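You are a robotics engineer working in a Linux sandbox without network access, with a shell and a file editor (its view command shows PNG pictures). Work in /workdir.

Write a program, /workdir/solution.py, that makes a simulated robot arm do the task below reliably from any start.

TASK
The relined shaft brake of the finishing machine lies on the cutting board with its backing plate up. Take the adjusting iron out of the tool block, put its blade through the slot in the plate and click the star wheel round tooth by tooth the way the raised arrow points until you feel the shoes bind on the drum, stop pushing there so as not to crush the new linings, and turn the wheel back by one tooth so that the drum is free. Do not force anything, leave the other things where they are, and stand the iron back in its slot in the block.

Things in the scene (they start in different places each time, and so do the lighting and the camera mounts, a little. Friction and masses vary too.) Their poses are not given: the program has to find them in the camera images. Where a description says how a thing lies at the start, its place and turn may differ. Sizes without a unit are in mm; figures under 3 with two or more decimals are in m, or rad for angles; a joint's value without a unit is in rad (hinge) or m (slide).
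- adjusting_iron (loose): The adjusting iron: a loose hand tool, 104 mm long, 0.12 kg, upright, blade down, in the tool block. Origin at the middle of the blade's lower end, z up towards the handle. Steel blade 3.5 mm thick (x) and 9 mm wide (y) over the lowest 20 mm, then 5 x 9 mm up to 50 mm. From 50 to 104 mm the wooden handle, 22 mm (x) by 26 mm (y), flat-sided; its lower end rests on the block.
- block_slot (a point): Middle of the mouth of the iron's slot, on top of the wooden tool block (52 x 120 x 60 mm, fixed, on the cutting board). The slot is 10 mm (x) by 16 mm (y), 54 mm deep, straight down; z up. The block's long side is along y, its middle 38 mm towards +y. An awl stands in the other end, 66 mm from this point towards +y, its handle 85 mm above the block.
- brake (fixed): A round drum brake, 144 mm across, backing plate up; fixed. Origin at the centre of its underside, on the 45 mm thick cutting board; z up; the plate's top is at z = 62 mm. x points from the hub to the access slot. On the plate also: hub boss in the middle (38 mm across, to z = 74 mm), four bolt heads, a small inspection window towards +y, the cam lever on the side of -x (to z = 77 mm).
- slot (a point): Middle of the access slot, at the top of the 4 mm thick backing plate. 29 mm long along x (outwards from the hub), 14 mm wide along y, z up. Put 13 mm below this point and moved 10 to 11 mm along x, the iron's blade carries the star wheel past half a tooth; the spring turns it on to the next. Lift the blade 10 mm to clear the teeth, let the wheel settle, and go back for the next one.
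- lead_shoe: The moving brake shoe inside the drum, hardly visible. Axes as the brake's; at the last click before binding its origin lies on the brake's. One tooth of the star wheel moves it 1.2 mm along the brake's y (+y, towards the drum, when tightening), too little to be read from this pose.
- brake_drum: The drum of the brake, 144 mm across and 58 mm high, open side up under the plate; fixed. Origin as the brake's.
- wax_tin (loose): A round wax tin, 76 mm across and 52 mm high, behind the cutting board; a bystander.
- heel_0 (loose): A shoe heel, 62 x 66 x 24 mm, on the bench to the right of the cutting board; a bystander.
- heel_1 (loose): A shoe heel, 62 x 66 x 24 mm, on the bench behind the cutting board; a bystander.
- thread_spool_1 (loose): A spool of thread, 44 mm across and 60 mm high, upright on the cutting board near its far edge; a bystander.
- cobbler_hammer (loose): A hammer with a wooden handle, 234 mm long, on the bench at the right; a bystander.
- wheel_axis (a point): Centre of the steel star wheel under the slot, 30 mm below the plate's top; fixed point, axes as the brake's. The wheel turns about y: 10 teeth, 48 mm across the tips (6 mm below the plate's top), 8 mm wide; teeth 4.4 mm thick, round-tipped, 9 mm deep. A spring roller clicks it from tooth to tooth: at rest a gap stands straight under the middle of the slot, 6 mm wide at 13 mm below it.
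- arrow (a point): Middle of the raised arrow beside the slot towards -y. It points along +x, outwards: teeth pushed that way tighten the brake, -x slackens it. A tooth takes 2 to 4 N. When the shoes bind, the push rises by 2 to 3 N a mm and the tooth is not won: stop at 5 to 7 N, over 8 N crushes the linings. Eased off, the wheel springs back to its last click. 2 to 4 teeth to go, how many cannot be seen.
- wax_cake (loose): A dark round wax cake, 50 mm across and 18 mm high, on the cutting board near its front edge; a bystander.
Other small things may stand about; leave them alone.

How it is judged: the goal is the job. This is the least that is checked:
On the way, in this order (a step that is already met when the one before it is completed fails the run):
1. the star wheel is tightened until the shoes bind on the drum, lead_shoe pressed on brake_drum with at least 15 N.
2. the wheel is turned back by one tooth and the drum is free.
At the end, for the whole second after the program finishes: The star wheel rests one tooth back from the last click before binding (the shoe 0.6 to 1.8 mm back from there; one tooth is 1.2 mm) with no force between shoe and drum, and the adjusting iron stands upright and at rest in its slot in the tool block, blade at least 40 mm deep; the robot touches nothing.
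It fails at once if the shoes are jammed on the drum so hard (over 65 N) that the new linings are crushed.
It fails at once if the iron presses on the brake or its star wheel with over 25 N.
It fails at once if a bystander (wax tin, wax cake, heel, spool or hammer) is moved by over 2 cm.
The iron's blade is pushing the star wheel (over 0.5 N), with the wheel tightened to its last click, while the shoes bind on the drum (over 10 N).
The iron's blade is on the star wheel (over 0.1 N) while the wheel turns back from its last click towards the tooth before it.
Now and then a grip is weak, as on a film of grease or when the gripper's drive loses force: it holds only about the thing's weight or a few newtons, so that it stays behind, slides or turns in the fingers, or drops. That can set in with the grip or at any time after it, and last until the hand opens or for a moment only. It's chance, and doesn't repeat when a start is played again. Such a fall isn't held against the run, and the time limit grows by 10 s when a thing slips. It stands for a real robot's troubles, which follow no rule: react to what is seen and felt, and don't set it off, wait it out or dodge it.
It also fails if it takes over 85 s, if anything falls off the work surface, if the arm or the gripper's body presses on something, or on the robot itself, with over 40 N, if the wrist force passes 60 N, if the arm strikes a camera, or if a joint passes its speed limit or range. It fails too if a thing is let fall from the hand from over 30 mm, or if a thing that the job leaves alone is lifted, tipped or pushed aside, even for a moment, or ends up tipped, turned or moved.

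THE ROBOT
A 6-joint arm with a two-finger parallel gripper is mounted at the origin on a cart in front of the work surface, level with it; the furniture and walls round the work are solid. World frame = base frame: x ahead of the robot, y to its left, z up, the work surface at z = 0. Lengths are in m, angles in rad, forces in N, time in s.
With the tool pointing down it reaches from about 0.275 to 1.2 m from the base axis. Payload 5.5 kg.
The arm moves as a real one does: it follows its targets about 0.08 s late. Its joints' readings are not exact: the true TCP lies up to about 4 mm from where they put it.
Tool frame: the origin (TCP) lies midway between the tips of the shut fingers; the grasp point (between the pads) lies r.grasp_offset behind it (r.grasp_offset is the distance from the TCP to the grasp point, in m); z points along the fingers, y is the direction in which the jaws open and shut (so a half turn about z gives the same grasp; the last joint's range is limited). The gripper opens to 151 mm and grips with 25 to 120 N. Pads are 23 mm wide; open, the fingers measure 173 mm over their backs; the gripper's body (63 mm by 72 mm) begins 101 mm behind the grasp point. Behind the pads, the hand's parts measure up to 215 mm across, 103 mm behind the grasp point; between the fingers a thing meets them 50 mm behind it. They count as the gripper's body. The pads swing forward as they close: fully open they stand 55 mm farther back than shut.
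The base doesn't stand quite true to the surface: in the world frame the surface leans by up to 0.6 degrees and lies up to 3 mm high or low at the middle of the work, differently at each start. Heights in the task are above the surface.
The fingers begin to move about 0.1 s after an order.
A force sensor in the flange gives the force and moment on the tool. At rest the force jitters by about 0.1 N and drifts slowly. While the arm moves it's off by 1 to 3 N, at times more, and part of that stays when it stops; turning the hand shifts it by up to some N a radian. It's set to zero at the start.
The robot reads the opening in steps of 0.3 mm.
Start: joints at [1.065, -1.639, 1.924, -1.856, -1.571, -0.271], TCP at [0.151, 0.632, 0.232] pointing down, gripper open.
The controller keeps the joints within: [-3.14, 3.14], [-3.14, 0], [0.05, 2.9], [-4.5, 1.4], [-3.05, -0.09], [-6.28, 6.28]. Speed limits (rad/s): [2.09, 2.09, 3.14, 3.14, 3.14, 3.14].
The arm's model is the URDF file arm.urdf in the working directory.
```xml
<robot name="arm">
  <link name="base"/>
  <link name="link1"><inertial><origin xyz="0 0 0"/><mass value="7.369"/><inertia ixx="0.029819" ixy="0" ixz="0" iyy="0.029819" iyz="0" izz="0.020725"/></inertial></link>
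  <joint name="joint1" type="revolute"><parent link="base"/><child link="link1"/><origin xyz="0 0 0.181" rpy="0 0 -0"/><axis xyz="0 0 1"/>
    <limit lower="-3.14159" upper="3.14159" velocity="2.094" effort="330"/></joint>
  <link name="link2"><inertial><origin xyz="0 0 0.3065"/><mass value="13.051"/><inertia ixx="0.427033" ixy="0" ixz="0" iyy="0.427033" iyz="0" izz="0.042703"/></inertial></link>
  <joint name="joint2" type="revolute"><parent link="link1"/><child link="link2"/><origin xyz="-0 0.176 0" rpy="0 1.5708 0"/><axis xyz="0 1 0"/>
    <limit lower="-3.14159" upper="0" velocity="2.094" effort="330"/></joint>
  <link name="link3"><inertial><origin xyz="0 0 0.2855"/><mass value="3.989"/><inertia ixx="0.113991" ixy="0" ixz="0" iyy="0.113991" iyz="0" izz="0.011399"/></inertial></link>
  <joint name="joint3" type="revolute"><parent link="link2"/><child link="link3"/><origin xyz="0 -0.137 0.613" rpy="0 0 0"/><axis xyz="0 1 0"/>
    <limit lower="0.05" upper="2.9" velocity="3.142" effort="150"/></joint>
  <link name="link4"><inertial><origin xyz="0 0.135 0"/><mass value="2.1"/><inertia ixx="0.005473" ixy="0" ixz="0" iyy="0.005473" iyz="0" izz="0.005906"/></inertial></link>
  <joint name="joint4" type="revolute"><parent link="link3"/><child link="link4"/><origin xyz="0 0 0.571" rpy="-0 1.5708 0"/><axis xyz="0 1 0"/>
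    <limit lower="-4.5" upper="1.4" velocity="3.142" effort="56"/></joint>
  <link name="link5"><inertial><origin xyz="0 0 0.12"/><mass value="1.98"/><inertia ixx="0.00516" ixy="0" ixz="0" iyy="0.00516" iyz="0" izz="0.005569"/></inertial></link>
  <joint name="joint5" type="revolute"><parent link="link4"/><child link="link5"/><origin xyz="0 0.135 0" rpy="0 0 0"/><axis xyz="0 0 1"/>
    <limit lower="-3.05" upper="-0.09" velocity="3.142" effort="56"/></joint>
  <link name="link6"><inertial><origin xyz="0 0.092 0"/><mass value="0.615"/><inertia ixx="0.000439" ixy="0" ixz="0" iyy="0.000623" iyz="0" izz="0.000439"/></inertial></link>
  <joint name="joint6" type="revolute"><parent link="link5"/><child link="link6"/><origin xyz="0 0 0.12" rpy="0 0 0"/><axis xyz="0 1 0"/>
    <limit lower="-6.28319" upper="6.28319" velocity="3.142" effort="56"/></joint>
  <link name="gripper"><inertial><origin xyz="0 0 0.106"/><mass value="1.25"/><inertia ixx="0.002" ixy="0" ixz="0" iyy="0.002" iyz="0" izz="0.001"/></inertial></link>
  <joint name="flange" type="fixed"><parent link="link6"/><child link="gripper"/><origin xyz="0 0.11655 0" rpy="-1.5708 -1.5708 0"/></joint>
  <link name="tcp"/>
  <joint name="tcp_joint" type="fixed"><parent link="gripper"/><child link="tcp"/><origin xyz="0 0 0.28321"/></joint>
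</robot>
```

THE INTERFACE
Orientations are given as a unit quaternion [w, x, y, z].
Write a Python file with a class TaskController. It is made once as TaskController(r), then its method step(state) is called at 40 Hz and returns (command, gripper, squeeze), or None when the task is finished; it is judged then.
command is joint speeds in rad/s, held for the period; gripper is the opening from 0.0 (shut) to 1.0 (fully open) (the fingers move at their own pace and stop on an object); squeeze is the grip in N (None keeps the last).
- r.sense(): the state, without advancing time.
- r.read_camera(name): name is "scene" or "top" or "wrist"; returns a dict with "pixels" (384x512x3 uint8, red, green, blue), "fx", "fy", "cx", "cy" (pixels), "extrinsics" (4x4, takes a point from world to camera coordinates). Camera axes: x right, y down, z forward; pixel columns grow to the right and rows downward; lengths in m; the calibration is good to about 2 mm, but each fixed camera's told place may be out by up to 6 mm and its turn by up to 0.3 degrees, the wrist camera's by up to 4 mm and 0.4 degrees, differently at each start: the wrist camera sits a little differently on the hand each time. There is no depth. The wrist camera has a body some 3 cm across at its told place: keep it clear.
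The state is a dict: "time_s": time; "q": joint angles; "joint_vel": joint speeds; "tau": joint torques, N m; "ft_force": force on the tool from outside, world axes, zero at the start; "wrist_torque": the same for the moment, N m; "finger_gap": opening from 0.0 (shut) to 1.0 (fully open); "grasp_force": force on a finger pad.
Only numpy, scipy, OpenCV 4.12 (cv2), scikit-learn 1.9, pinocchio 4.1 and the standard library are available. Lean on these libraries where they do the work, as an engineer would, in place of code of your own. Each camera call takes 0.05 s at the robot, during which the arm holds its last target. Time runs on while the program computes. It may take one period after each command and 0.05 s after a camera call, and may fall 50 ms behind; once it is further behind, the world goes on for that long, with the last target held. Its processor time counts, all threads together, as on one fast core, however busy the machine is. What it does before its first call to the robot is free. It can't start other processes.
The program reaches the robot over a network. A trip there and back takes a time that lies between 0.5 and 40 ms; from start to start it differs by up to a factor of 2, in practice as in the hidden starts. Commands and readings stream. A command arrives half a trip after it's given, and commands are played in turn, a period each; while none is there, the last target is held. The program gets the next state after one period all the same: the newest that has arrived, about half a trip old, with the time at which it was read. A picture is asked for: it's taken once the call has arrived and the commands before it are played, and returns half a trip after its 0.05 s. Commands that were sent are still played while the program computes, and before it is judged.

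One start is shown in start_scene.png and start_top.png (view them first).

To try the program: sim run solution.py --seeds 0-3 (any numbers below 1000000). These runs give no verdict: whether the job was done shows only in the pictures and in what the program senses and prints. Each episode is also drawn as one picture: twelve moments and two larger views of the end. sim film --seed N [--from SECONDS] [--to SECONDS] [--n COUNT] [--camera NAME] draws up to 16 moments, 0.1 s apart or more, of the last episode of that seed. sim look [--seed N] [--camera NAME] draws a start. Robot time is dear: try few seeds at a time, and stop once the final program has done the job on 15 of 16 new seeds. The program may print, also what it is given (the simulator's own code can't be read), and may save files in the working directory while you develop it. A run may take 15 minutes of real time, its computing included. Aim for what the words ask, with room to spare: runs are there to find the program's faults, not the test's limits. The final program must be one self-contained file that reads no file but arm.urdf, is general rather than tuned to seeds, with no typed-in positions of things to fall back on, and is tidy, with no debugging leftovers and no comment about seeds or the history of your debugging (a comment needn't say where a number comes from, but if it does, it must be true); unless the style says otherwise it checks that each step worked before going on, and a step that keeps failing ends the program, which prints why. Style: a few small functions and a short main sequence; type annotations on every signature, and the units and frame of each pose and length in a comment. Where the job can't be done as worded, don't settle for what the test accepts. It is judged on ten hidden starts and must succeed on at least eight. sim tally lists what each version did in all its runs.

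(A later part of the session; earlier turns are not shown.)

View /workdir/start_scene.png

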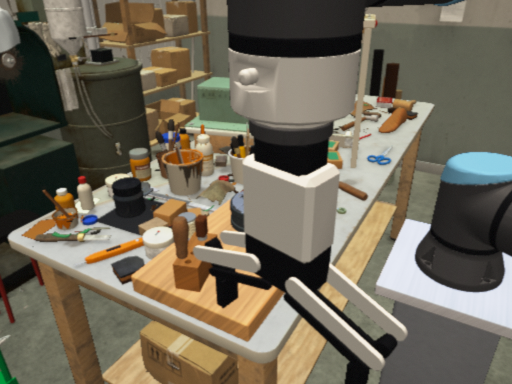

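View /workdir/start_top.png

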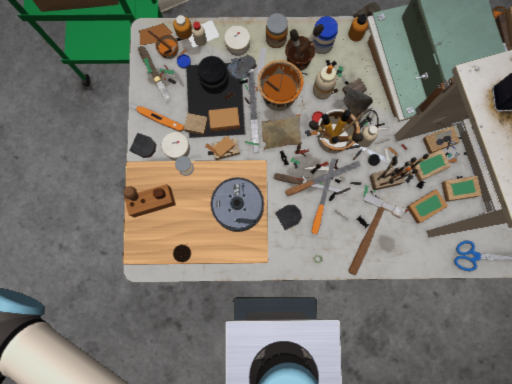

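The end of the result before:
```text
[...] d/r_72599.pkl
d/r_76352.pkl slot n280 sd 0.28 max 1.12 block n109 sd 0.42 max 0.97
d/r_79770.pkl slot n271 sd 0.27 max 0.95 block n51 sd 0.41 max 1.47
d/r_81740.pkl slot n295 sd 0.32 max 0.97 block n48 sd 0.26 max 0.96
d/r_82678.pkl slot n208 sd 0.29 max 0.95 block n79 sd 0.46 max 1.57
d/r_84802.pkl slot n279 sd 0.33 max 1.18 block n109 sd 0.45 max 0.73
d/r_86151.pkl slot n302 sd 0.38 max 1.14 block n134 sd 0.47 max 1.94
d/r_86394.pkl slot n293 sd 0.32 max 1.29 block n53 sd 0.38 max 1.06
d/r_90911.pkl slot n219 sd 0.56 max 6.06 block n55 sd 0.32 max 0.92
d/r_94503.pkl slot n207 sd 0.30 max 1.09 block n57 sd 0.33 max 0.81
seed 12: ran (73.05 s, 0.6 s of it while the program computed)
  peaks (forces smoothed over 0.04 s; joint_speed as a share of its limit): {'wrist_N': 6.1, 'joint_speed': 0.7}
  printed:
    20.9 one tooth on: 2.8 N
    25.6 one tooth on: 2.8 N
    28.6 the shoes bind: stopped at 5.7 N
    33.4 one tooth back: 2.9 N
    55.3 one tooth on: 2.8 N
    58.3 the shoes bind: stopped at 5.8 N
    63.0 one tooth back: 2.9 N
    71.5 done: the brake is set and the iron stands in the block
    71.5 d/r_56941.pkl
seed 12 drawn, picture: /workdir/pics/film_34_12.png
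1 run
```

```bash
cd /workdir; sed -n '1,82p;/^class Arm/,/^def gauge_depth/p' solution.py; wc -l solution.py; awk 'length>108' solution.py
```

```text
"""Adjust a drum brake: click the star wheel until the shoes bind, then back one tooth.

Units are m, rad, s and N. A Pose is a 4x4 matrix, in the world frame unless noted.
Frames, all with z up when the thing is upright:
  hand   at the TCP; x along the jaws' travel, y towards the wrist camera
  iron   at the middle of the blade's lower end; x across the blade's thickness
  block  at the mouth of the iron's slot; y towards the awl
  plate  on top of the backing plate at the hub; x towards the access slot
  slot   in the middle of the access slot; axes as the plate's
"""
from collections import deque
from typing import Any, Generator, NamedTuple, Optional

import cv2
import numpy as np
import pinocchio as pin
from numpy.typing import ArrayLike
from scipy.ndimage import gaussian_filter1d, label
from scipy.optimize import least_squares

Array = np.ndarray
Pose = np.ndarray
Picture = dict[str, Any]
Motion = Generator[Array, None, Any]  # yields joint speeds, rad/s, once a period

PERIOD = 0.025  # s
TRIES = 4
UP = np.array([0.0, 0.0, 1.0])

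# Robot.
HAND_IN_TOOL = np.array([[0, 1, 0, 0], [1, 0, 0, 0], [0, 0, -1, 0], [0, 0, 0, 1.0]])
MOMENT_ORIGIN = np.array([0, 0, 0.400])  # m, hand frame: wrist moments are about this point
FULL_GAP, CLEAR_GAP, LOOSE_GAP, EMPTY_GAP = 0.151, 0.050, 0.030, 0.012  # m between the pads
SQUEEZE = 60.0  # N

# Things.
TOP_Z = 0.106  # m, world: about the height of both the block's top and the plate
SLOT_X = 0.038  # m, plate frame
SEATED_Z = -0.050  # m, block frame: the iron's tip when it stands in the block
GRASP_Z = 0.062  # m, iron frame: where the fingertips go
PAD_Z = 0.018  # m, hand frame: middle of the pads
# Middles of the hub boss and of the bolt heads' tops, and their radii; m, plate frame.
BOSS, BOSS_RADIUS, BOLT_RADIUS = np.array([0, 0, 0.004]), 0.019, 0.0042
BOLTS = np.array([[19.6, 18.3, 5], [19.6, -18.3, 5], [-18.1, 20, 5], [-18.1, -20, 5]]) / 1000
# Dark spots that tell the plate's turn, two on the arrow and two on the lever; m, plate frame.
SPOTS = np.array([[32, -17, 1], [47, -17, 1], [-50, -10, 15], [-50, -25, 15]]) / 1000
# Corners of the wooden handle's side profile, from the camera's side over the top; m, iron frame.
HANDLE = np.array([[0, 13.2, 64.5], [0, 12, 100.5], [0, -12.5, 100], [0, -13.2, 64.5]]) / 1000
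IRON_LENGTH = 0.104  # m
# Where the tip may really be when it misses a slot; x and y, m, iron frame.
TIP_ERRORS = np.array([[0, 0], [0, 4], [0, -4], [3.5, 0], [-3.5, 0], [0, 8], [0, -8]]) / 1000
OVER_AWL_Z = 0.11  # m, block frame: fingertips at this height clear the awl

# Places of the blade's tip; m, slot frame.
CARRY_Z, HOVER_Z, IN_GAP_Z, WORK_Z = 0.020, -0.0025, -0.010, -0.0127
GAUGE_Y = 0.017  # bare plate beside the slot
STROKE_X = 0.011  # carries a tooth over its dead centre
SIDE_GAP_X = -0.0055  # the gap behind a tooth that stands on its dead centre

TOUCH_FORCE, TOOTH_FORCE, BIND_FORCE, BUMP_FORCE = 2.8, 1.0, 5.4, 14.0  # N


class Play(NamedTuple):
    """How far the iron is likely to be from where it is expected, in the hand frame."""
    aside: float  # m, along y
    along: float  # m, along z
    tilt: float  # rad, about x
    about_tip: bool = False  # it tilts about its tip, not about the pads


AT_KNOWN_HEIGHT = Play(0.003, 0.0002, 0.01)
SLIDING = Play(0.0007, 0.015, 0.05)
ON_ITS_TIP = Play(0.0005, 0.001, 0.1, about_tip=True)


class Failure(Exception):
    """The job cannot go on."""


class Slipped(Exception):
    """The grip has gone weak, or the iron has moved in the fingers or left them."""

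class Arm:
    """Cartesian motion, force sensing and the wrist camera."""

    def __init__(self, robot: Any) -> None:
        self.model = pin.buildModelFromUrdf("arm.urdf")
        self.data = self.model.createData()
        self.tcp = self.model.getFrameId("tcp")
        self.robot = robot
        self.state = robot.sense()
        self.q = np.array(self.state["q"])  # rad, the joints' target
        self.gap = FULL_GAP  # m, the fingers' target
        self.mount = pose()  # see `corrected`
        self.held = pose(z=-GRASP_Z)  # the iron in the hand frame
        self.green_limit = 0.0  # green value between the handle's and the block's in wrist pictures
        self.rows = np.zeros(3)  # the handle's pixel rows when `held` was measured
        self.holding = False
        self.weakened = False  # the grip force has sagged since the fingers closed
        self.wary = False  # a sagging grip force stops the motion in hand
        self.wrenches = deque([np.zeros(6)], maxlen=4)  # N and N m, world axes
        self.zero = np.zeros(6)

    def update(self, state: dict[str, Any]) -> None:
        self.state = state
        self.wrenches.append(np.r_[state["ft_force"], state["wrist_torque"]])
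        self.weakened |= self.holding and state["grasp_force"] < SQUEEZE / 2

    def hand_at(self, q: ArrayLike) -> Pose:
        pin.framesForwardKinematics(self.model, self.data, np.asarray(q))
        return self.data.oMf[self.tcp].homogeneous @ HAND_IN_TOOL

    def hand(self) -> Pose:
        """The hand's measured pose."""
        return self.hand_at(self.state["q"])

    def tip(self, frame: Pose) -> Array:
        """Position (m) of the held iron's tip in `frame`."""
        return relative(frame, self.hand() @ self.held)[:3, 3]

    def load(self) -> Array:
        """Force (N, world) on the tip; its sideways part comes from the less noisy moment."""
        lever = self.hand()[:3, :3] @ (self.held[:3, 3] - MOMENT_ORIGIN)
        force = (self.wrenches[-1] + self.wrenches[-2])[:3] / 2 - self.zero[:3]
        moment = self.wrenches[-1][3:] - self.zero[3:]
        return (np.cross(moment, lever) + lever * (force @ lever)) / (lever @ lever)

    def look(self) -> Picture:
        return corrected(self.robot.read_camera("wrist"), self.mount)

    def servo(self, goal: Pose) -> Motion:
        """One period that brings the hand's target to a nearby pose."""
        if self.holding and self.state["finger_gap"] * FULL_GAP < EMPTY_GAP:
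            self.holding = self.wary = False
            raise Slipped("it has left the fingers")
        if self.wary and self.weakened:
            self.wary = False
            raise Slipped("the grip went weak")
        q = self.q.copy()
        for _ in range(3):
            now = self.hand_at(q)
            error = np.r_[goal[:3, 3] - now[:3, 3], pin.log3(goal[:3, :3] @ now[:3, :3].T)]
            q += np.linalg.solve(pin.computeFrameJacobian(
                self.model, self.data, q, self.tcp, pin.LOCAL_WORLD_ALIGNED), error)
        speeds = (q - self.q) / PERIOD
        if ((abs(speeds) > 0.95 * self.model.velocityLimit).any()
                or (q < self.model.lowerPositionLimit).any() or (q > self.model.upperPositionLimit).any()):
            raise Failure("the motion would pass a joint's limits")
        self.q = q
        yield speeds

    def wait(self, seconds: float) -> Motion:
        for _ in range(round(seconds / PERIOD)):
            yield from self.servo(self.hand_at(self.q))

    def settle(self) -> Motion:
        """Let the arm come to rest and zero the force readings."""
        yield from self.wait(0.3)
        self.zero = np.mean(self.wrenches, axis=0)

    def move(self, goal: Pose, speed: float = 0.3) -> Motion:
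        """Move the hand smoothly and straight to `goal` at a mean `speed` (m/s)."""
        start, force = self.hand_at(self.q), self.wrenches[-1][:3]
        shift, turn = goal[:3, 3] - start[:3, 3], pin.log3(start[:3, :3].T @ goal[:3, :3])
        distance, angle = np.linalg.norm(shift), np.linalg.norm(turn)
        seconds = max(distance / speed, 2 * np.sqrt(distance), angle, 0.8 * np.sqrt(angle), 0.1)
        for t in np.linspace(0, 1, int(seconds / PERIOD) + 2)[1:]:
            share = t ** 3 * (10 - 15 * t + 6 * t * t)
            yield from self.servo(pose(*share * shift) @ start @ pose(0, 0, 0, *share * turn))
            if np.linalg.norm(self.wrenches[-1][:3] - force) > BUMP_FORCE:
                raise Failure("the hand met something on its way")

    def move_tip(self, goal: Pose, speed: float = 0.05) -> Motion:
        """Move the held iron to the pose `goal` at a mean `speed` (m/s)."""
        yield from self.move(goal @ np.linalg.inv(self.held), speed)

    def lower(self, frame: Pose, z: float, speed: float) -> Motion:
        """Lower the tip to height `z` (m) in `frame`; stop and return True if it touches."""
        start = self.hand_at(self.q)
        drop = max(relative(frame, start @ self.held)[2, 3] - z, 0)
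        steps = np.linspace(0, drop, int(drop / speed / PERIOD) + 2)[1:]
        for step in np.r_[steps, [drop] * 4]:
            yield from self.servo(pose(*-step * frame[:3, 2]) @ start)
            if self.load()[2] > TOUCH_FORCE:
                yield from self.servo(self.hand())
                return True
        return False

    def grip(self) -> Motion:
        """Shut the fingers on the handle, meeting it gently."""
        yield from self.release(LOOSE_GAP)
        for gap in np.linspace(0.026, 0.019, 6):
            self.gap = gap
            yield from self.wait(PERIOD)
        self.gap = 0.0
        yield from self.wait(0.35)
        self.holding, self.wary, self.weakened = True, True, False

    def release(self, gap: float) -> Motion:
        """Open the fingers to `gap` (m)."""
        self.gap, self.holding, self.wary = gap, False, False
        for _ in range(round(2 / PERIOD)):
            if abs(self.state["finger_gap"] * FULL_GAP - gap) < 0.002:
                return
            yield from self.wait(PERIOD)
        raise Failure("the fingers do not open")


# ---------------------------------------------------------------- finding things

def views(arm: Arm, hands: list[Pose]) -> Motion:
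    """Return a wrist picture from each of the hand poses."""
    pictures = []
    for hand in hands:
        yield from arm.move(hand)
        yield from arm.settle()
        pictures.append(arm.look())
    return pictures


def locate_slot(arm: Arm, hub: Array) -> Motion:
    """Return the slot's pose and calibrate the wrist camera; `hub` is rough (m, world)."""
    for attempt in range(TRIES):
        above = pose(*hub + 0.06 * UP, rz=-0.15 * attempt)
        pictures = yield from views(arm, [above @ pose(rz=0.7), above @ pose(y=-0.08), above @ pose(rz=-0.7)])
        if (fit := fit_brake(pictures, hub)) is not None:
            slot, arm.mount = fit
            yield from arm.move(pose(z=0.05) @ arm.hand_at(arm.q))
            return slot
    raise Failure("the brake's plate cannot be made out")


def locate_block(arm: Arm, rough: Pose) -> Motion:
    """Return the block's pose, seen from where its sides do not show; `rough` may be end for end."""
    arm.gap = CLEAR_GAP
    for attempt in range(TRIES):
        above = rough @ pose(z=OVER_AWL_Z + 0.01 * attempt)
        pictures = yield from views(arm, [above @ pose(y=-0.06), above])
        if (block := fit_block(pictures, rough)) is None:
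            continue
        ends = [block, block @ pose(y=0.076, rz=np.pi)]
        near, far = (green_at(pictures, end @ pose(z=SEATED_Z + IRON_LENGTH)) for end in ends)
        arm.green_limit = (near + green_at(pictures, block @ pose(x=-0.015, y=0.03))) / 2
        if far < near:
            rough = ends[1]
        elif stands_in_block(arm, block):
            return block
    raise Failure("the tool block with the iron in it cannot be made out")


def stands_in_block(arm: Arm, block: Pose) -> bool:
    """Whether the wrist camera sees the handle where it is when the iron is seated."""
    picture, seated = arm.look(), block @ pose(z=SEATED_Z)
    rows = handle_rows(picture, seated @ pose(z=GRASP_Z), arm.green_limit)
    return rows is not None and np.median(abs(rows - expected_rows(picture, seated))) < 7


# ---------------------------------------------------------------- handling the iron

def see_handle(arm: Arm) -> Motion:
    """Return a new wrist picture and the held handle's pixel rows in it."""
    for _ in range(TRIES):
        picture = arm.look()
        if (rows := handle_rows(picture, arm.hand(), arm.green_limit)) is not None:
            return picture, rows
        yield from arm.wait(0.1)
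    raise Failure("the iron's handle is not to be seen between the fingers")


def measure_held(arm: Arm, play: Play) -> Motion:
    """Bring the iron's pose in the hand up to date from a new picture."""
    picture, arm.rows = yield from see_handle(arm)
    arm.held = fit_held(picture, arm.hand(), arm.rows, arm.held, play)


def check_grip(arm: Arm) -> Motion:
    """Come to rest and make sure that the grip is firm and the iron has not moved in it."""
    arm.wary = True
    yield from arm.settle()
    _, rows = yield from see_handle(arm)
    if np.median(abs(rows - arm.rows)) > 1:
        arm.wary = False
        raise Slipped("it has moved in the fingers")


def take_iron(arm: Arm, block: Pose) -> Motion:
    """Grip the handle across its thin side and draw the iron out of the block."""
    seated = block @ pose(z=SEATED_Z)
    yield from arm.move(seated @ pose(z=GRASP_Z), 0.08)
    yield from arm.wait(0.1)
    yield from arm.grip()
    arm.held = pose(z=relative(arm.hand(), seated)[2, 3])
    yield from measure_held(arm, AT_KNOWN_HEIGHT)
    yield from arm.move(block @ pose(z=CARRY_Z + GRASP_Z), 0.08)
    yield from check_grip(arm)


def lift_out(arm: Arm, spot: Pose) -> Motion:
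    """Raise the tip to the carrying height over the pose `spot`, seeing that the iron comes along."""
    for z in (CARRY_Z / 4, CARRY_Z):
        yield from arm.move_tip(spot @ pose(z=z))
        yield from check_grip(arm)


def carry(arm: Arm, spot: Pose) -> Motion:
    """Carry the iron to above the pose `spot`, with no stop where it would have nothing to land on."""
    arm.wary = False
    yield from arm.move_tip(spot @ pose(z=CARRY_Z), 0.22)
    yield from check_grip(arm)


def enter_mouth(arm: Arm, mouth: Pose) -> Motion:
    """Put the tip just into the slot at pose `mouth`, feeling about if it lands on the rim."""
    held, length = arm.held, PAD_Z - arm.held[2, 3]  # length in m, from the pads to the tip
    for x, y in TIP_ERRORS:
        arm.held = held @ pose(x, y, rx=y / length, ry=-x / length)
        yield from arm.move_tip(mouth @ pose(z=0.004))
        yield from arm.settle()
        touched = yield from arm.lower(mouth, HOVER_Z, 0.008)
        if touched:
            yield from arm.move(pose(z=0.004) @ arm.hand(), 0.05)
        yield from check_grip(arm)
        if not touched:
            return
    raise Failure("the blade does not find its way into the slot")


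def return_iron(arm: Arm, block: Pose) -> Motion:
    """Carry the iron to the block and lower it until its handle rests there."""
    yield from carry(arm, block)
    yield from enter_mouth(arm, block)
    yield from arm.lower(block, SEATED_Z + 0.008, 0.03)
    yield from arm.lower(block, SEATED_Z - 0.005, 0.008)
    if arm.tip(block)[2] > SEATED_Z + 0.012:
        yield from check_grip(arm)
        raise Failure("the blade sticks in the block's slot")


def let_go(arm: Arm, block: Pose) -> Motion:
    """Open the fingers, draw the hand up, and make sure that the iron stands in the block."""
    yield from arm.release(CLEAR_GAP)
    rise = OVER_AWL_Z - relative(block, arm.hand())[2, 3]
    yield from arm.move(pose(z=rise) @ arm.hand(), 0.12)
    yield from arm.move(block @ pose(z=OVER_AWL_Z))
    yield from arm.settle()
    if not stands_in_block(arm, block):
        raise Failure("the iron has fallen and does not stand in the block")


def set_down(arm: Arm, frame: Pose) -> Motion:
    """Lower the iron along z of `frame` until it is felt to stand, or seen to stay behind."""
    for _ in range(10):
        z = arm.tip(frame)[2]
        touched = yield from arm.lower(frame, max(z - 0.01, SEATED_Z - 0.003), 0.012)
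        yield from arm.wait(0.1)
        yield from measure_held(arm, SLIDING)
        if touched or arm.tip(frame)[2] > z - 0.006:
            return
    raise Failure("there is nothing under the iron to stand it on")


def recover(arm: Arm, block: Pose, slot: Pose) -> Motion:
    """Bring an iron that has slipped in the fingers back into the block, renewing the grip first."""
    yield from arm.wait(0.25)
    yield from measure_held(arm, SLIDING)
    frame = min(block, slot, key=lambda frame: np.linalg.norm(arm.tip(frame)[:2]))
    x, y, z = arm.tip(frame)  # m, in the nearer of the two frames
    if frame is slot and z < HOVER_Z and -np.sign(x) * arm.load() @ slot[:3, 0] > TOOTH_FORCE / 3:
        yield from push(arm, slot, -x)  # a tooth presses on the blade: ease it back
    x, y, z = arm.tip(frame)
    if z > 0.006 and np.hypot(x, y) < GAUGE_Y / 2:  # in the air over a slot: aim at a sure footing
        x, y = (0.0, 0.0) if frame is block else (0.0, GAUGE_Y)
    yield from arm.move_tip(frame @ pose(x, y, z))
    yield from arm.settle()
    yield from set_down(arm, frame)
    if frame is block and arm.tip(block)[2] < SEATED_Z + 0.012:
        return
    yield from arm.release(LOOSE_GAP)
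    yield from arm.grip()
    yield from measure_held(arm, ON_ITS_TIP)
    x, y, z = arm.tip(frame)
    yield from arm.move_tip(frame @ pose(x, y, z + 0.001))
    yield from lift_out(arm, frame @ pose(x, y))
    yield from return_iron(arm, block)


# ---------------------------------------------------------------- working the wheel

def gauge_depth(arm: Arm, slot: Pose) -> Motion:
713 solution.py
        pictures = yield from views(arm, [above @ pose(rz=0.7), above @ pose(y=-0.08), above @ pose(rz=-0.7)])
```

```bash
cd /workdir; cat > e.py <<'E'
exec(open('ed1.py').read())
rep('''        pictures = yield from views(arm, [above @ pose(rz=0.7), above @ pose(y=-0.08), above @ pose(rz=-0.7)])
''','''        hands = [above @ pose(rz=0.7), above @ pose(y=-0.08), above @ pose(rz=-0.7)]
        pictures = yield from views(arm, hands)
''')
rep('''TOUCH_FORCE, TOOTH_FORCE, BIND_FORCE, BUMP_FORCE = 2.8, 1.0, 5.4, 14.0  # N
''','''TOUCH_FORCE = 2.8  # N upwards on the tip: it has landed on something
TOOTH_FORCE = 1.0  # N of push: the least that shows a tooth was met
BIND_FORCE = 5.4  # N of push: the shoes bind
BUMP_FORCE = 14.0  # N at the wrist: a free move has met something
''')
rep('''    def hand_at(self, q: ArrayLike) -> Pose:
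''','''    def hand_at(self, q: ArrayLike) -> Pose:
        """The hand's pose (world) at joint angles `q` (rad)."""
''')
rep("The hand's measured pose.","The hand's measured pose (world).")
rep('self.zero = np.zeros(6)\n','self.zero = np.zeros(6)  # the wrench when the arm last settled\n')
rep('stops the motion in hand','interrupts the current motion')
rep('[0, 0, 0, 1.0]])\n','[0, 0, 0, 1.0]])  # pose, tool frame\n')
rep("# Middles of the hub boss and of the bolt heads' tops, and their radii;","# Middles and radii of the hub boss and the bolt heads, which show as dark discs;")
between('def recover','# ---------------------------------------------------------------- working','''def renew_grip(arm: Arm, frame: Pose) -> Motion:
    """Open and shut the fingers on the standing iron, right it, and raise it along z of `frame`."""
    yield from arm.release(LOOSE_GAP)
    yield from arm.grip()
    yield from measure_held(arm, ON_ITS_TIP)
    x, y, z = arm.tip(frame)  # m, in `frame`
    yield from arm.move_tip(frame @ pose(x, y, z + 0.001))
    yield from lift_out(arm, frame @ pose(x, y))


def recover(arm: Arm, block: Pose, slot: Pose) -> Motion:
    """Bring an iron that has slipped in the fingers back into the block."""
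    yield from arm.wait(0.25)  # the arm comes to rest for the picture
    yield from measure_held(arm, SLIDING)
    frame = min(block, slot, key=lambda frame: np.linalg.norm(arm.tip(frame)[:2]))
    x, y, z = arm.tip(frame)  # m, in the nearer of the two frames
    if frame is slot and z < HOVER_Z and -np.sign(x) * arm.load() @ slot[:3, 0] > TOOTH_FORCE / 3:
        yield from push(arm, slot, -x)  # a tooth presses on the blade: ease it back
        x, y, z = arm.tip(frame)
    elif z > 0.006 and np.hypot(x, y) < GAUGE_Y / 2:  # in the air over a slot: aim at a sure footing
        x, y = (0.0, 0.0) if frame is block else (0.0, GAUGE_Y)
    yield from arm.move_tip(frame @ pose(x, y, z))
    yield from arm.settle()
    yield from set_down(arm, frame)
    if frame is slot or arm.tip(block)[2] > SEATED_Z + 0.012:
        yield from renew_grip(arm, frame)
        yield from return_iron(arm, block)


''')
open('solution.py','w').write(s)
E
python3 e.py; sim run solution.py --seeds 100-107
```

```text
seed 100: ran (48.21 s, 0.55 s of it while the program computed)
  peaks (forces smoothed over 0.04 s; joint_speed as a share of its limit): {'wrist_N': 6.1, 'joint_speed': 0.71}
  printed:
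    one tooth on: 2.8 N
    one tooth on: 2.8 N
    one tooth on: 2.8 N
    the shoes bind: stopped at 5.8 N
    one tooth back: 2.9 N
    done: the brake is set and the iron stands in the block
seed 101: ran (47.55 s, 0.57 s of it while the program computed)
  peaks (forces smoothed over 0.04 s; joint_speed as a share of its limit): {'wrist_N': 6.02, 'joint_speed': 0.7}
  printed:
    one tooth on: 2.9 N
    one tooth on: 2.8 N
    one tooth on: 2.9 N
    the shoes bind: stopped at 5.8 N
    one tooth back: 2.9 N
    done: the brake is set and the iron stands in the block
seed 102: ran (47.91 s, 0.54 s of it while the program computed)
  peaks (forces smoothed over 0.04 s; joint_speed as a share of its limit): {'wrist_N': 6.09, 'joint_speed': 0.7}
  printed:
    one tooth on: 2.9 N
    one tooth on: 2.9 N
    one tooth on: 2.9 N
    the shoes bind: stopped at 5.8 N
    one tooth back: 3.0 N
    done: the brake is set and the iron stands in the block
seed 103: ran (52.26 s, 0.57 s of it while the program computed)
  peaks (forces smoothed over 0.04 s; joint_speed as a share of its limit): {'wrist_N': 6.18, 'joint_speed': 0.69}
  printed:
    one tooth on: 2.8 N
    one tooth on: 2.8 N
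    one tooth on: 2.8 N
    one tooth on: 2.7 N
    the shoes bind: stopped at 5.7 N
    one tooth back: 2.8 N
    done: the brake is set and the iron stands in the block
seed 104: ran (43.13 s, 0.58 s of it while the program computed)
  peaks (forces smoothed over 0.04 s; joint_speed as a share of its limit): {'wrist_N': 6.09, 'joint_speed': 0.72}
  printed:
    one tooth on: 2.8 N
    one tooth on: 2.8 N
    the shoes bind: stopped at 5.8 N
    one tooth back: 2.9 N
    done: the brake is set and the iron stands in the block
seed 105: ran (62.05 s, 0.56 s of it while the program computed)
  peaks (forces smoothed over 0.04 s; joint_speed as a share of its limit): {'wrist_N': 6.91, 'joint_speed': 0.71}
  printed:
    the iron slipped: the grip went weak
    one tooth on: 2.8 N
    one tooth on: 2.8 N
    the shoes bind: stopped at 5.8 N
    one tooth back: 2.9 N
    done: the brake is set and the iron stands in the block
seed 106: ran (52.18 s, 0.57 s of it while the program computed)
  peaks (forces smoothed over 0.04 s; joint_speed as a share of its limit): {'wrist_N': 5.93, 'joint_speed': 0.71}
  printed:
    one tooth on: 2.8 N
    one tooth on: 2.8 N
    one tooth on: 2.8 N
    one tooth on: 2.8 N
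    the shoes bind: stopped at 5.7 N
    one tooth back: 2.8 N
    done: the brake is set and the iron stands in the block
seed 107: ran (48.0 s, 0.57 s of it while the program computed)
  peaks (forces smoothed over 0.04 s; joint_speed as a share of its limit): {'wrist_N': 6.84, 'joint_speed': 0.71}
  printed:
    one tooth on: 2.9 N
    one tooth on: 2.9 N
    one tooth on: 2.9 N
    the shoes bind: stopped at 5.7 N
    one tooth back: 3.0 N
    done: the brake is set and the iron stands in the block
seed 100 drawn, picture: /workdir/pics/film_42_100.png
seed 101 drawn, picture: /workdir/pics/film_42_101.png
seed 102 drawn, picture: /workdir/pics/film_42_102.png
seed 103 drawn, picture: /workdir/pics/film_42_103.png
seed 104 drawn, picture: /workdir/pics/film_42_104.png
seed 105 drawn, picture: /workdir/pics/film_42_105.png
seed 106 drawn, picture: /workdir/pics/film_42_106.png
seed 107 drawn, picture: /workdir/pics/film_42_107.png
8 run
```

```bash
cd /workdir; sim run solution.py --seeds 108-115
```

```text
seed 108: ran (47.91 s, 0.59 s of it while the program computed)
  peaks (forces smoothed over 0.04 s; joint_speed as a share of its limit): {'wrist_N': 5.85, 'joint_speed': 0.7}
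  printed:
    one tooth on: 2.7 N
    one tooth on: 2.8 N
    one tooth on: 2.8 N
    the shoes bind: stopped at 5.7 N
    one tooth back: 2.8 N
    done: the brake is set and the iron stands in the block
seed 109: ran (43.62 s, 0.61 s of it while the program computed)
  peaks (forces smoothed over 0.04 s; joint_speed as a share of its limit): {'wrist_N': 5.94, 'joint_speed': 0.7}
  printed:
    one tooth on: 2.9 N
    one tooth on: 2.9 N
    the shoes bind: stopped at 5.7 N
    one tooth back: 3.0 N
    done: the brake is set and the iron stands in the block
seed 110: ran (47.85 s, 0.58 s of it while the program computed)
  peaks (forces smoothed over 0.04 s; joint_speed as a share of its limit): {'wrist_N': 6.04, 'joint_speed': 0.69}
  printed:
    one tooth on: 2.9 N
    one tooth on: 2.8 N
    one tooth on: 2.9 N
    the shoes bind: stopped at 5.7 N
    one tooth back: 2.9 N
    done: the brake is set and the iron stands in the block
seed 111: ran (65.25 s, 0.55 s of it while the program computed)
  peaks (forces smoothed over 0.04 s; joint_speed as a share of its limit): {'wrist_N': 6.82, 'joint_speed': 0.7}
  printed:
    the iron slipped: the grip went weak
    one tooth on: 2.9 N
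    one tooth on: 2.9 N
    one tooth on: 2.9 N
    one tooth on: 2.9 N
    the shoes bind: stopped at 5.7 N
    one tooth back: 2.9 N
    done: the brake is set and the iron stands in the block
seed 112: ran (43.39 s, 0.56 s of it while the program computed)
  peaks (forces smoothed over 0.04 s; joint_speed as a share of its limit): {'wrist_N': 6.15, 'joint_speed': 0.69}
  printed:
    one tooth on: 2.8 N
    one tooth on: 2.8 N
    the shoes bind: stopped at 5.7 N
    one tooth back: 2.9 N
    done: the brake is set and the iron stands in the block
seed 113: ran (52.31 s, 0.54 s of it while the program computed)
  peaks (forces smoothed over 0.04 s; joint_speed as a share of its limit): {'wrist_N': 6.81, 'joint_speed': 0.7}
  printed:
    one tooth on: 2.8 N
    one tooth on: 2.8 N
    one tooth on: 2.8 N
    one tooth on: 2.7 N
    the shoes bind: stopped at 5.8 N
    one tooth back: 3.0 N
    done: the brake is set and the iron stands in the block
seed 114: ran (52.71 s, 0.57 s of it while the program computed)
  peaks (forces smoothed over 0.04 s; joint_speed as a share of its limit): {'wrist_N': 6.12, 'joint_speed': 0.69}
  printed:
    one tooth on: 2.8 N
    one tooth on: 2.9 N
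    one tooth on: 2.8 N
    one tooth on: 2.8 N
    the shoes bind: stopped at 5.7 N
    one tooth back: 3.0 N
    done: the brake is set and the iron stands in the block
seed 115: ran (47.8 s, 0.53 s of it while the program computed)
  peaks (forces smoothed over 0.04 s; joint_speed as a share of its limit): {'wrist_N': 6.76, 'joint_speed': 0.7}
  printed:
    one tooth on: 2.8 N
    one tooth on: 2.8 N
    one tooth on: 2.8 N
    the shoes bind: stopped at 5.7 N
    one tooth back: 2.9 N
    done: the brake is set and the iron stands in the block
seed 108 drawn, picture: /workdir/pics/film_50_108.png
seed 109 drawn, picture: /workdir/pics/film_50_109.png
seed 110 drawn, picture: /workdir/pics/film_50_110.png
seed 111 drawn, picture: /workdir/pics/film_50_111.png
seed 112 drawn, picture: /workdir/pics/film_50_112.png
seed 113 drawn, picture: /workdir/pics/film_50_113.png
seed 114 drawn, picture: /workdir/pics/film_50_114.png
seed 115 drawn, picture: /workdir/pics/film_50_115.png
8 run
```

```bash
cd /workdir; python3 -c "
import cv2,numpy as np
I=[cv2.resize(cv2.imread(f'pics/film_{42 if s<108 else 50}_{s}.png')[675:,:600],(480,360),interpolation=cv2.INTER_AREA) for s in range(100,116)]
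cv2.imwrite('m.png',np.vstack([np.hstack(I[i:i+4]) for i in range(0,16,4)]))"; sim tally | tail -30; mkdir -p dev; mv t[0-9]*.py p[0-9].py inj* dbg* twice.py e.py ed1.py base.py vis.py show.py d m2.png dev/; ls
```

View /workdir/m.png

```text
versions 1-5: 20 runs
version 6, dbg.py: 4 runs, on seeds 4,7-9; peak wrist force 8 N, highest fall 0 mm, largest shift of a thing to be left alone 0 mm
version 7, inj_A.py: 1 runs, on seeds 5; peak wrist force 12 N, highest fall 0 mm, largest shift of a thing to be left alone 0 mm
version 8, inj_B.py: 1 runs, on seeds 7; peak wrist force 8 N, highest fall 6 mm, largest shift of a thing to be left alone 0 mm
version 9, inj_C.py: 1 runs, on seeds 8; peak wrist force 6 N, highest fall 0 mm, largest shift of a thing to be left alone 0 mm
version 10, inj_D.py: 1 runs, on seeds 4; peak wrist force 7 N, highest fall 3 mm, largest shift of a thing to be left alone 0 mm
version 11, inj_D.py: 1 runs, on seeds 4; peak wrist force 6 N, highest fall 3 mm, largest shift of a thing to be left alone 0 mm
version 12, inj_E.py: 1 runs, on seeds 10; peak wrist force 6 N, highest fall 0 mm, largest shift of a thing to be left alone 0 mm
version 13, inj_F.py: 1 runs, on seeds 11; peak wrist force 6 N, highest fall 46 mm, largest shift of a thing to be left alone 14 mm
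version 14, inj_G.py: 1 runs, on seeds 12; peak wrist force 6 N, highest fall 48 mm, largest shift of a thing to be left alone 0 mm
version 15, inj_H.py: 1 runs, on seeds 13; peak wrist force 8 N, highest fall 7 mm, largest shift of a thing to be left alone 0 mm
version 16, twice.py: 1 runs, on seeds 12; peak wrist force 6 N, highest fall 0 mm, largest shift of a thing to be left alone 0 mm
version 17, solution.py as it stands: 16 runs, on seeds 100-115; peak wrist force 7 N, highest fall 0 mm, largest shift of a thing to be left alone 0 mm
arm.urdf
dev
m.png
pics
solution.py
start_scene.png
start_top.png
```

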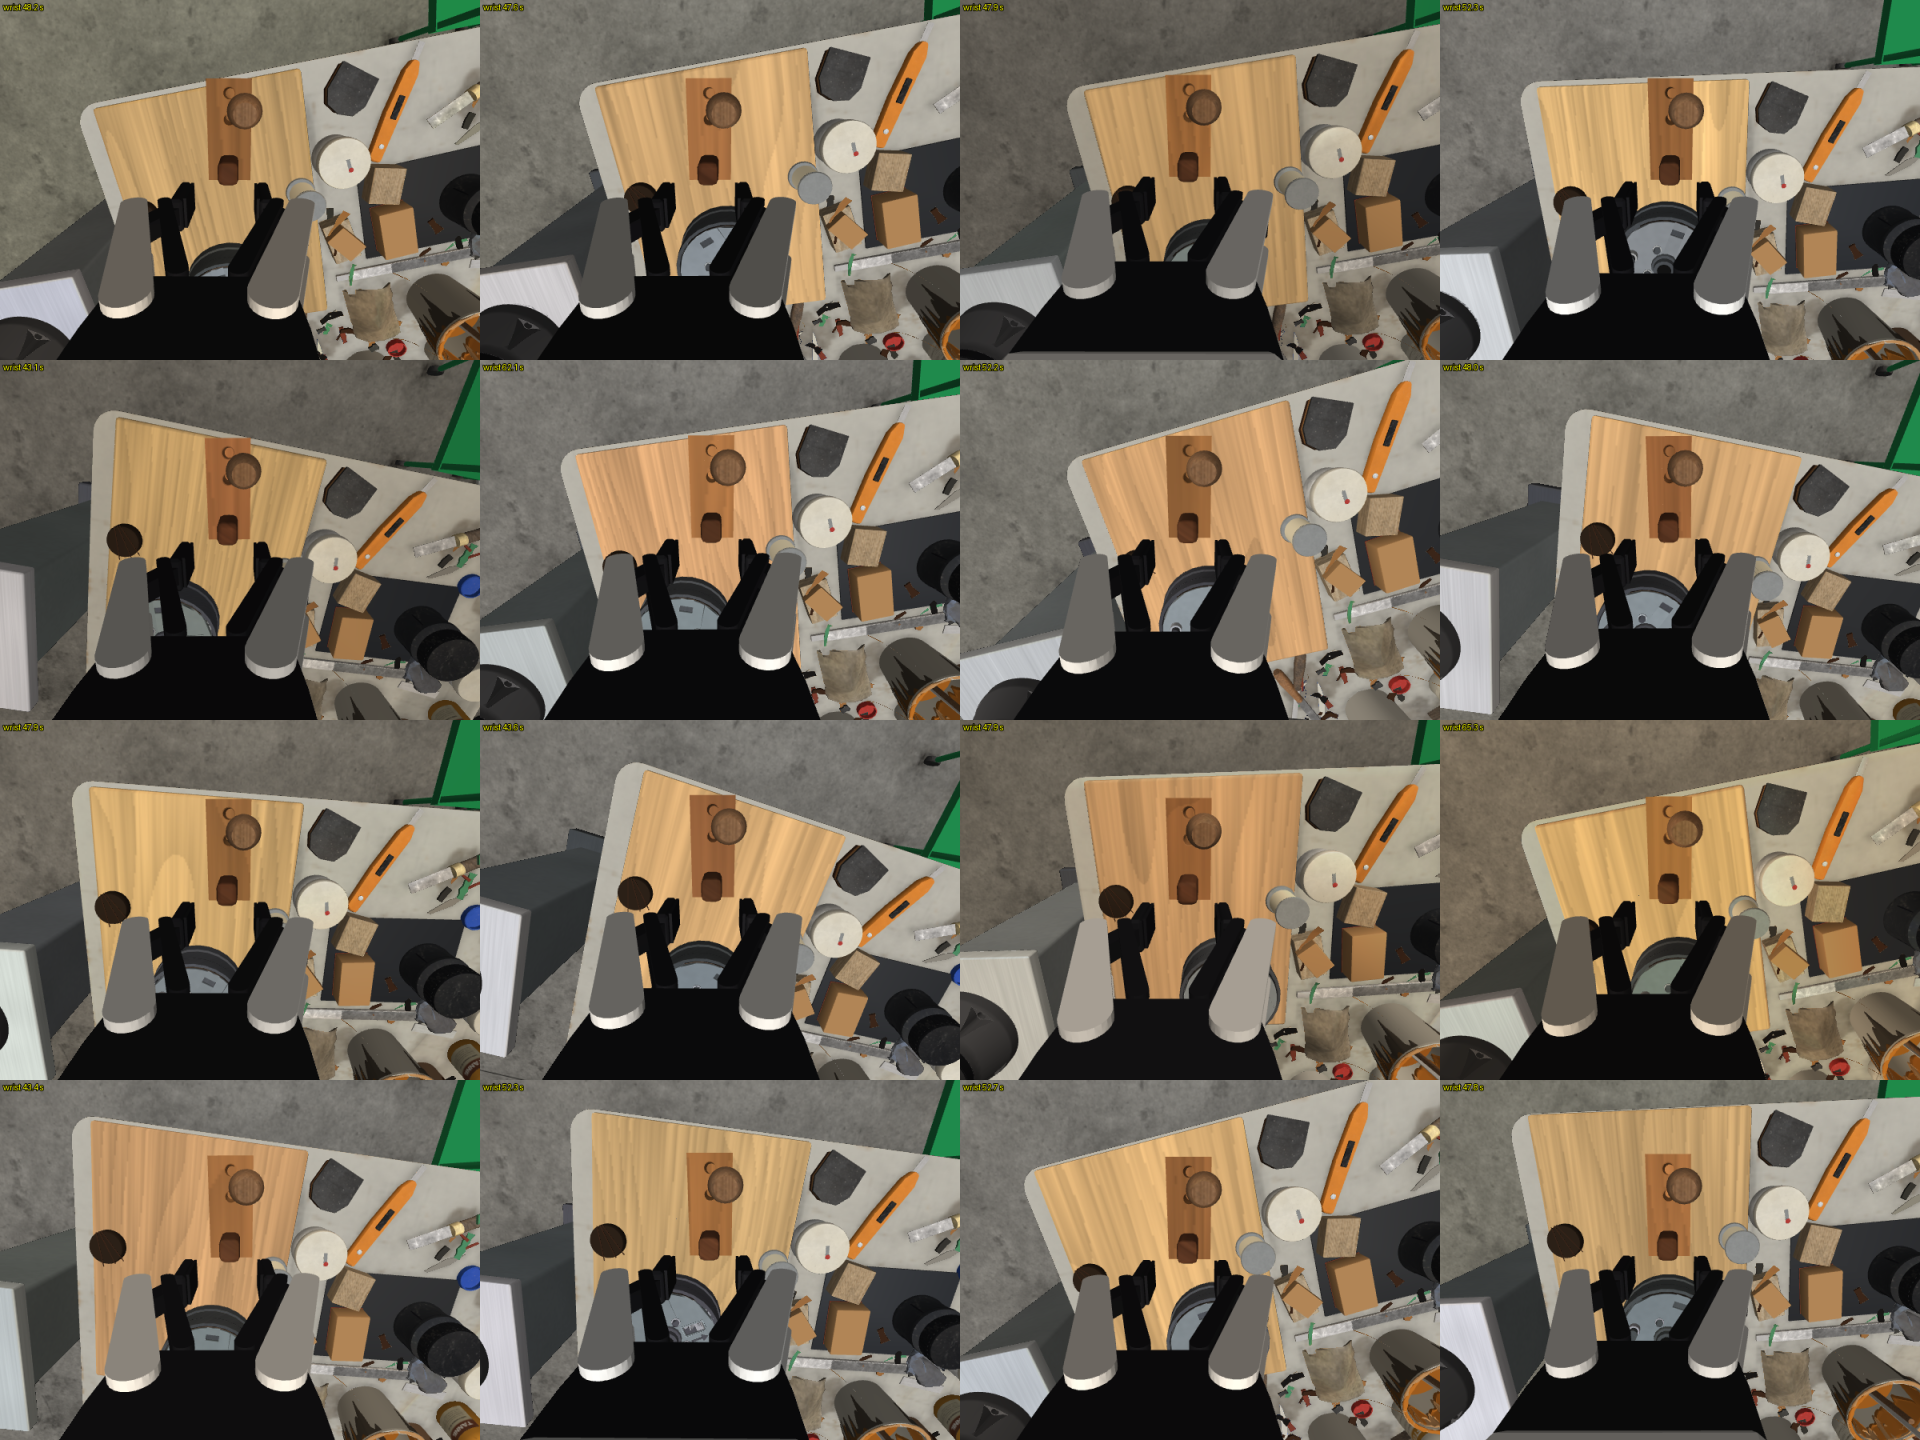

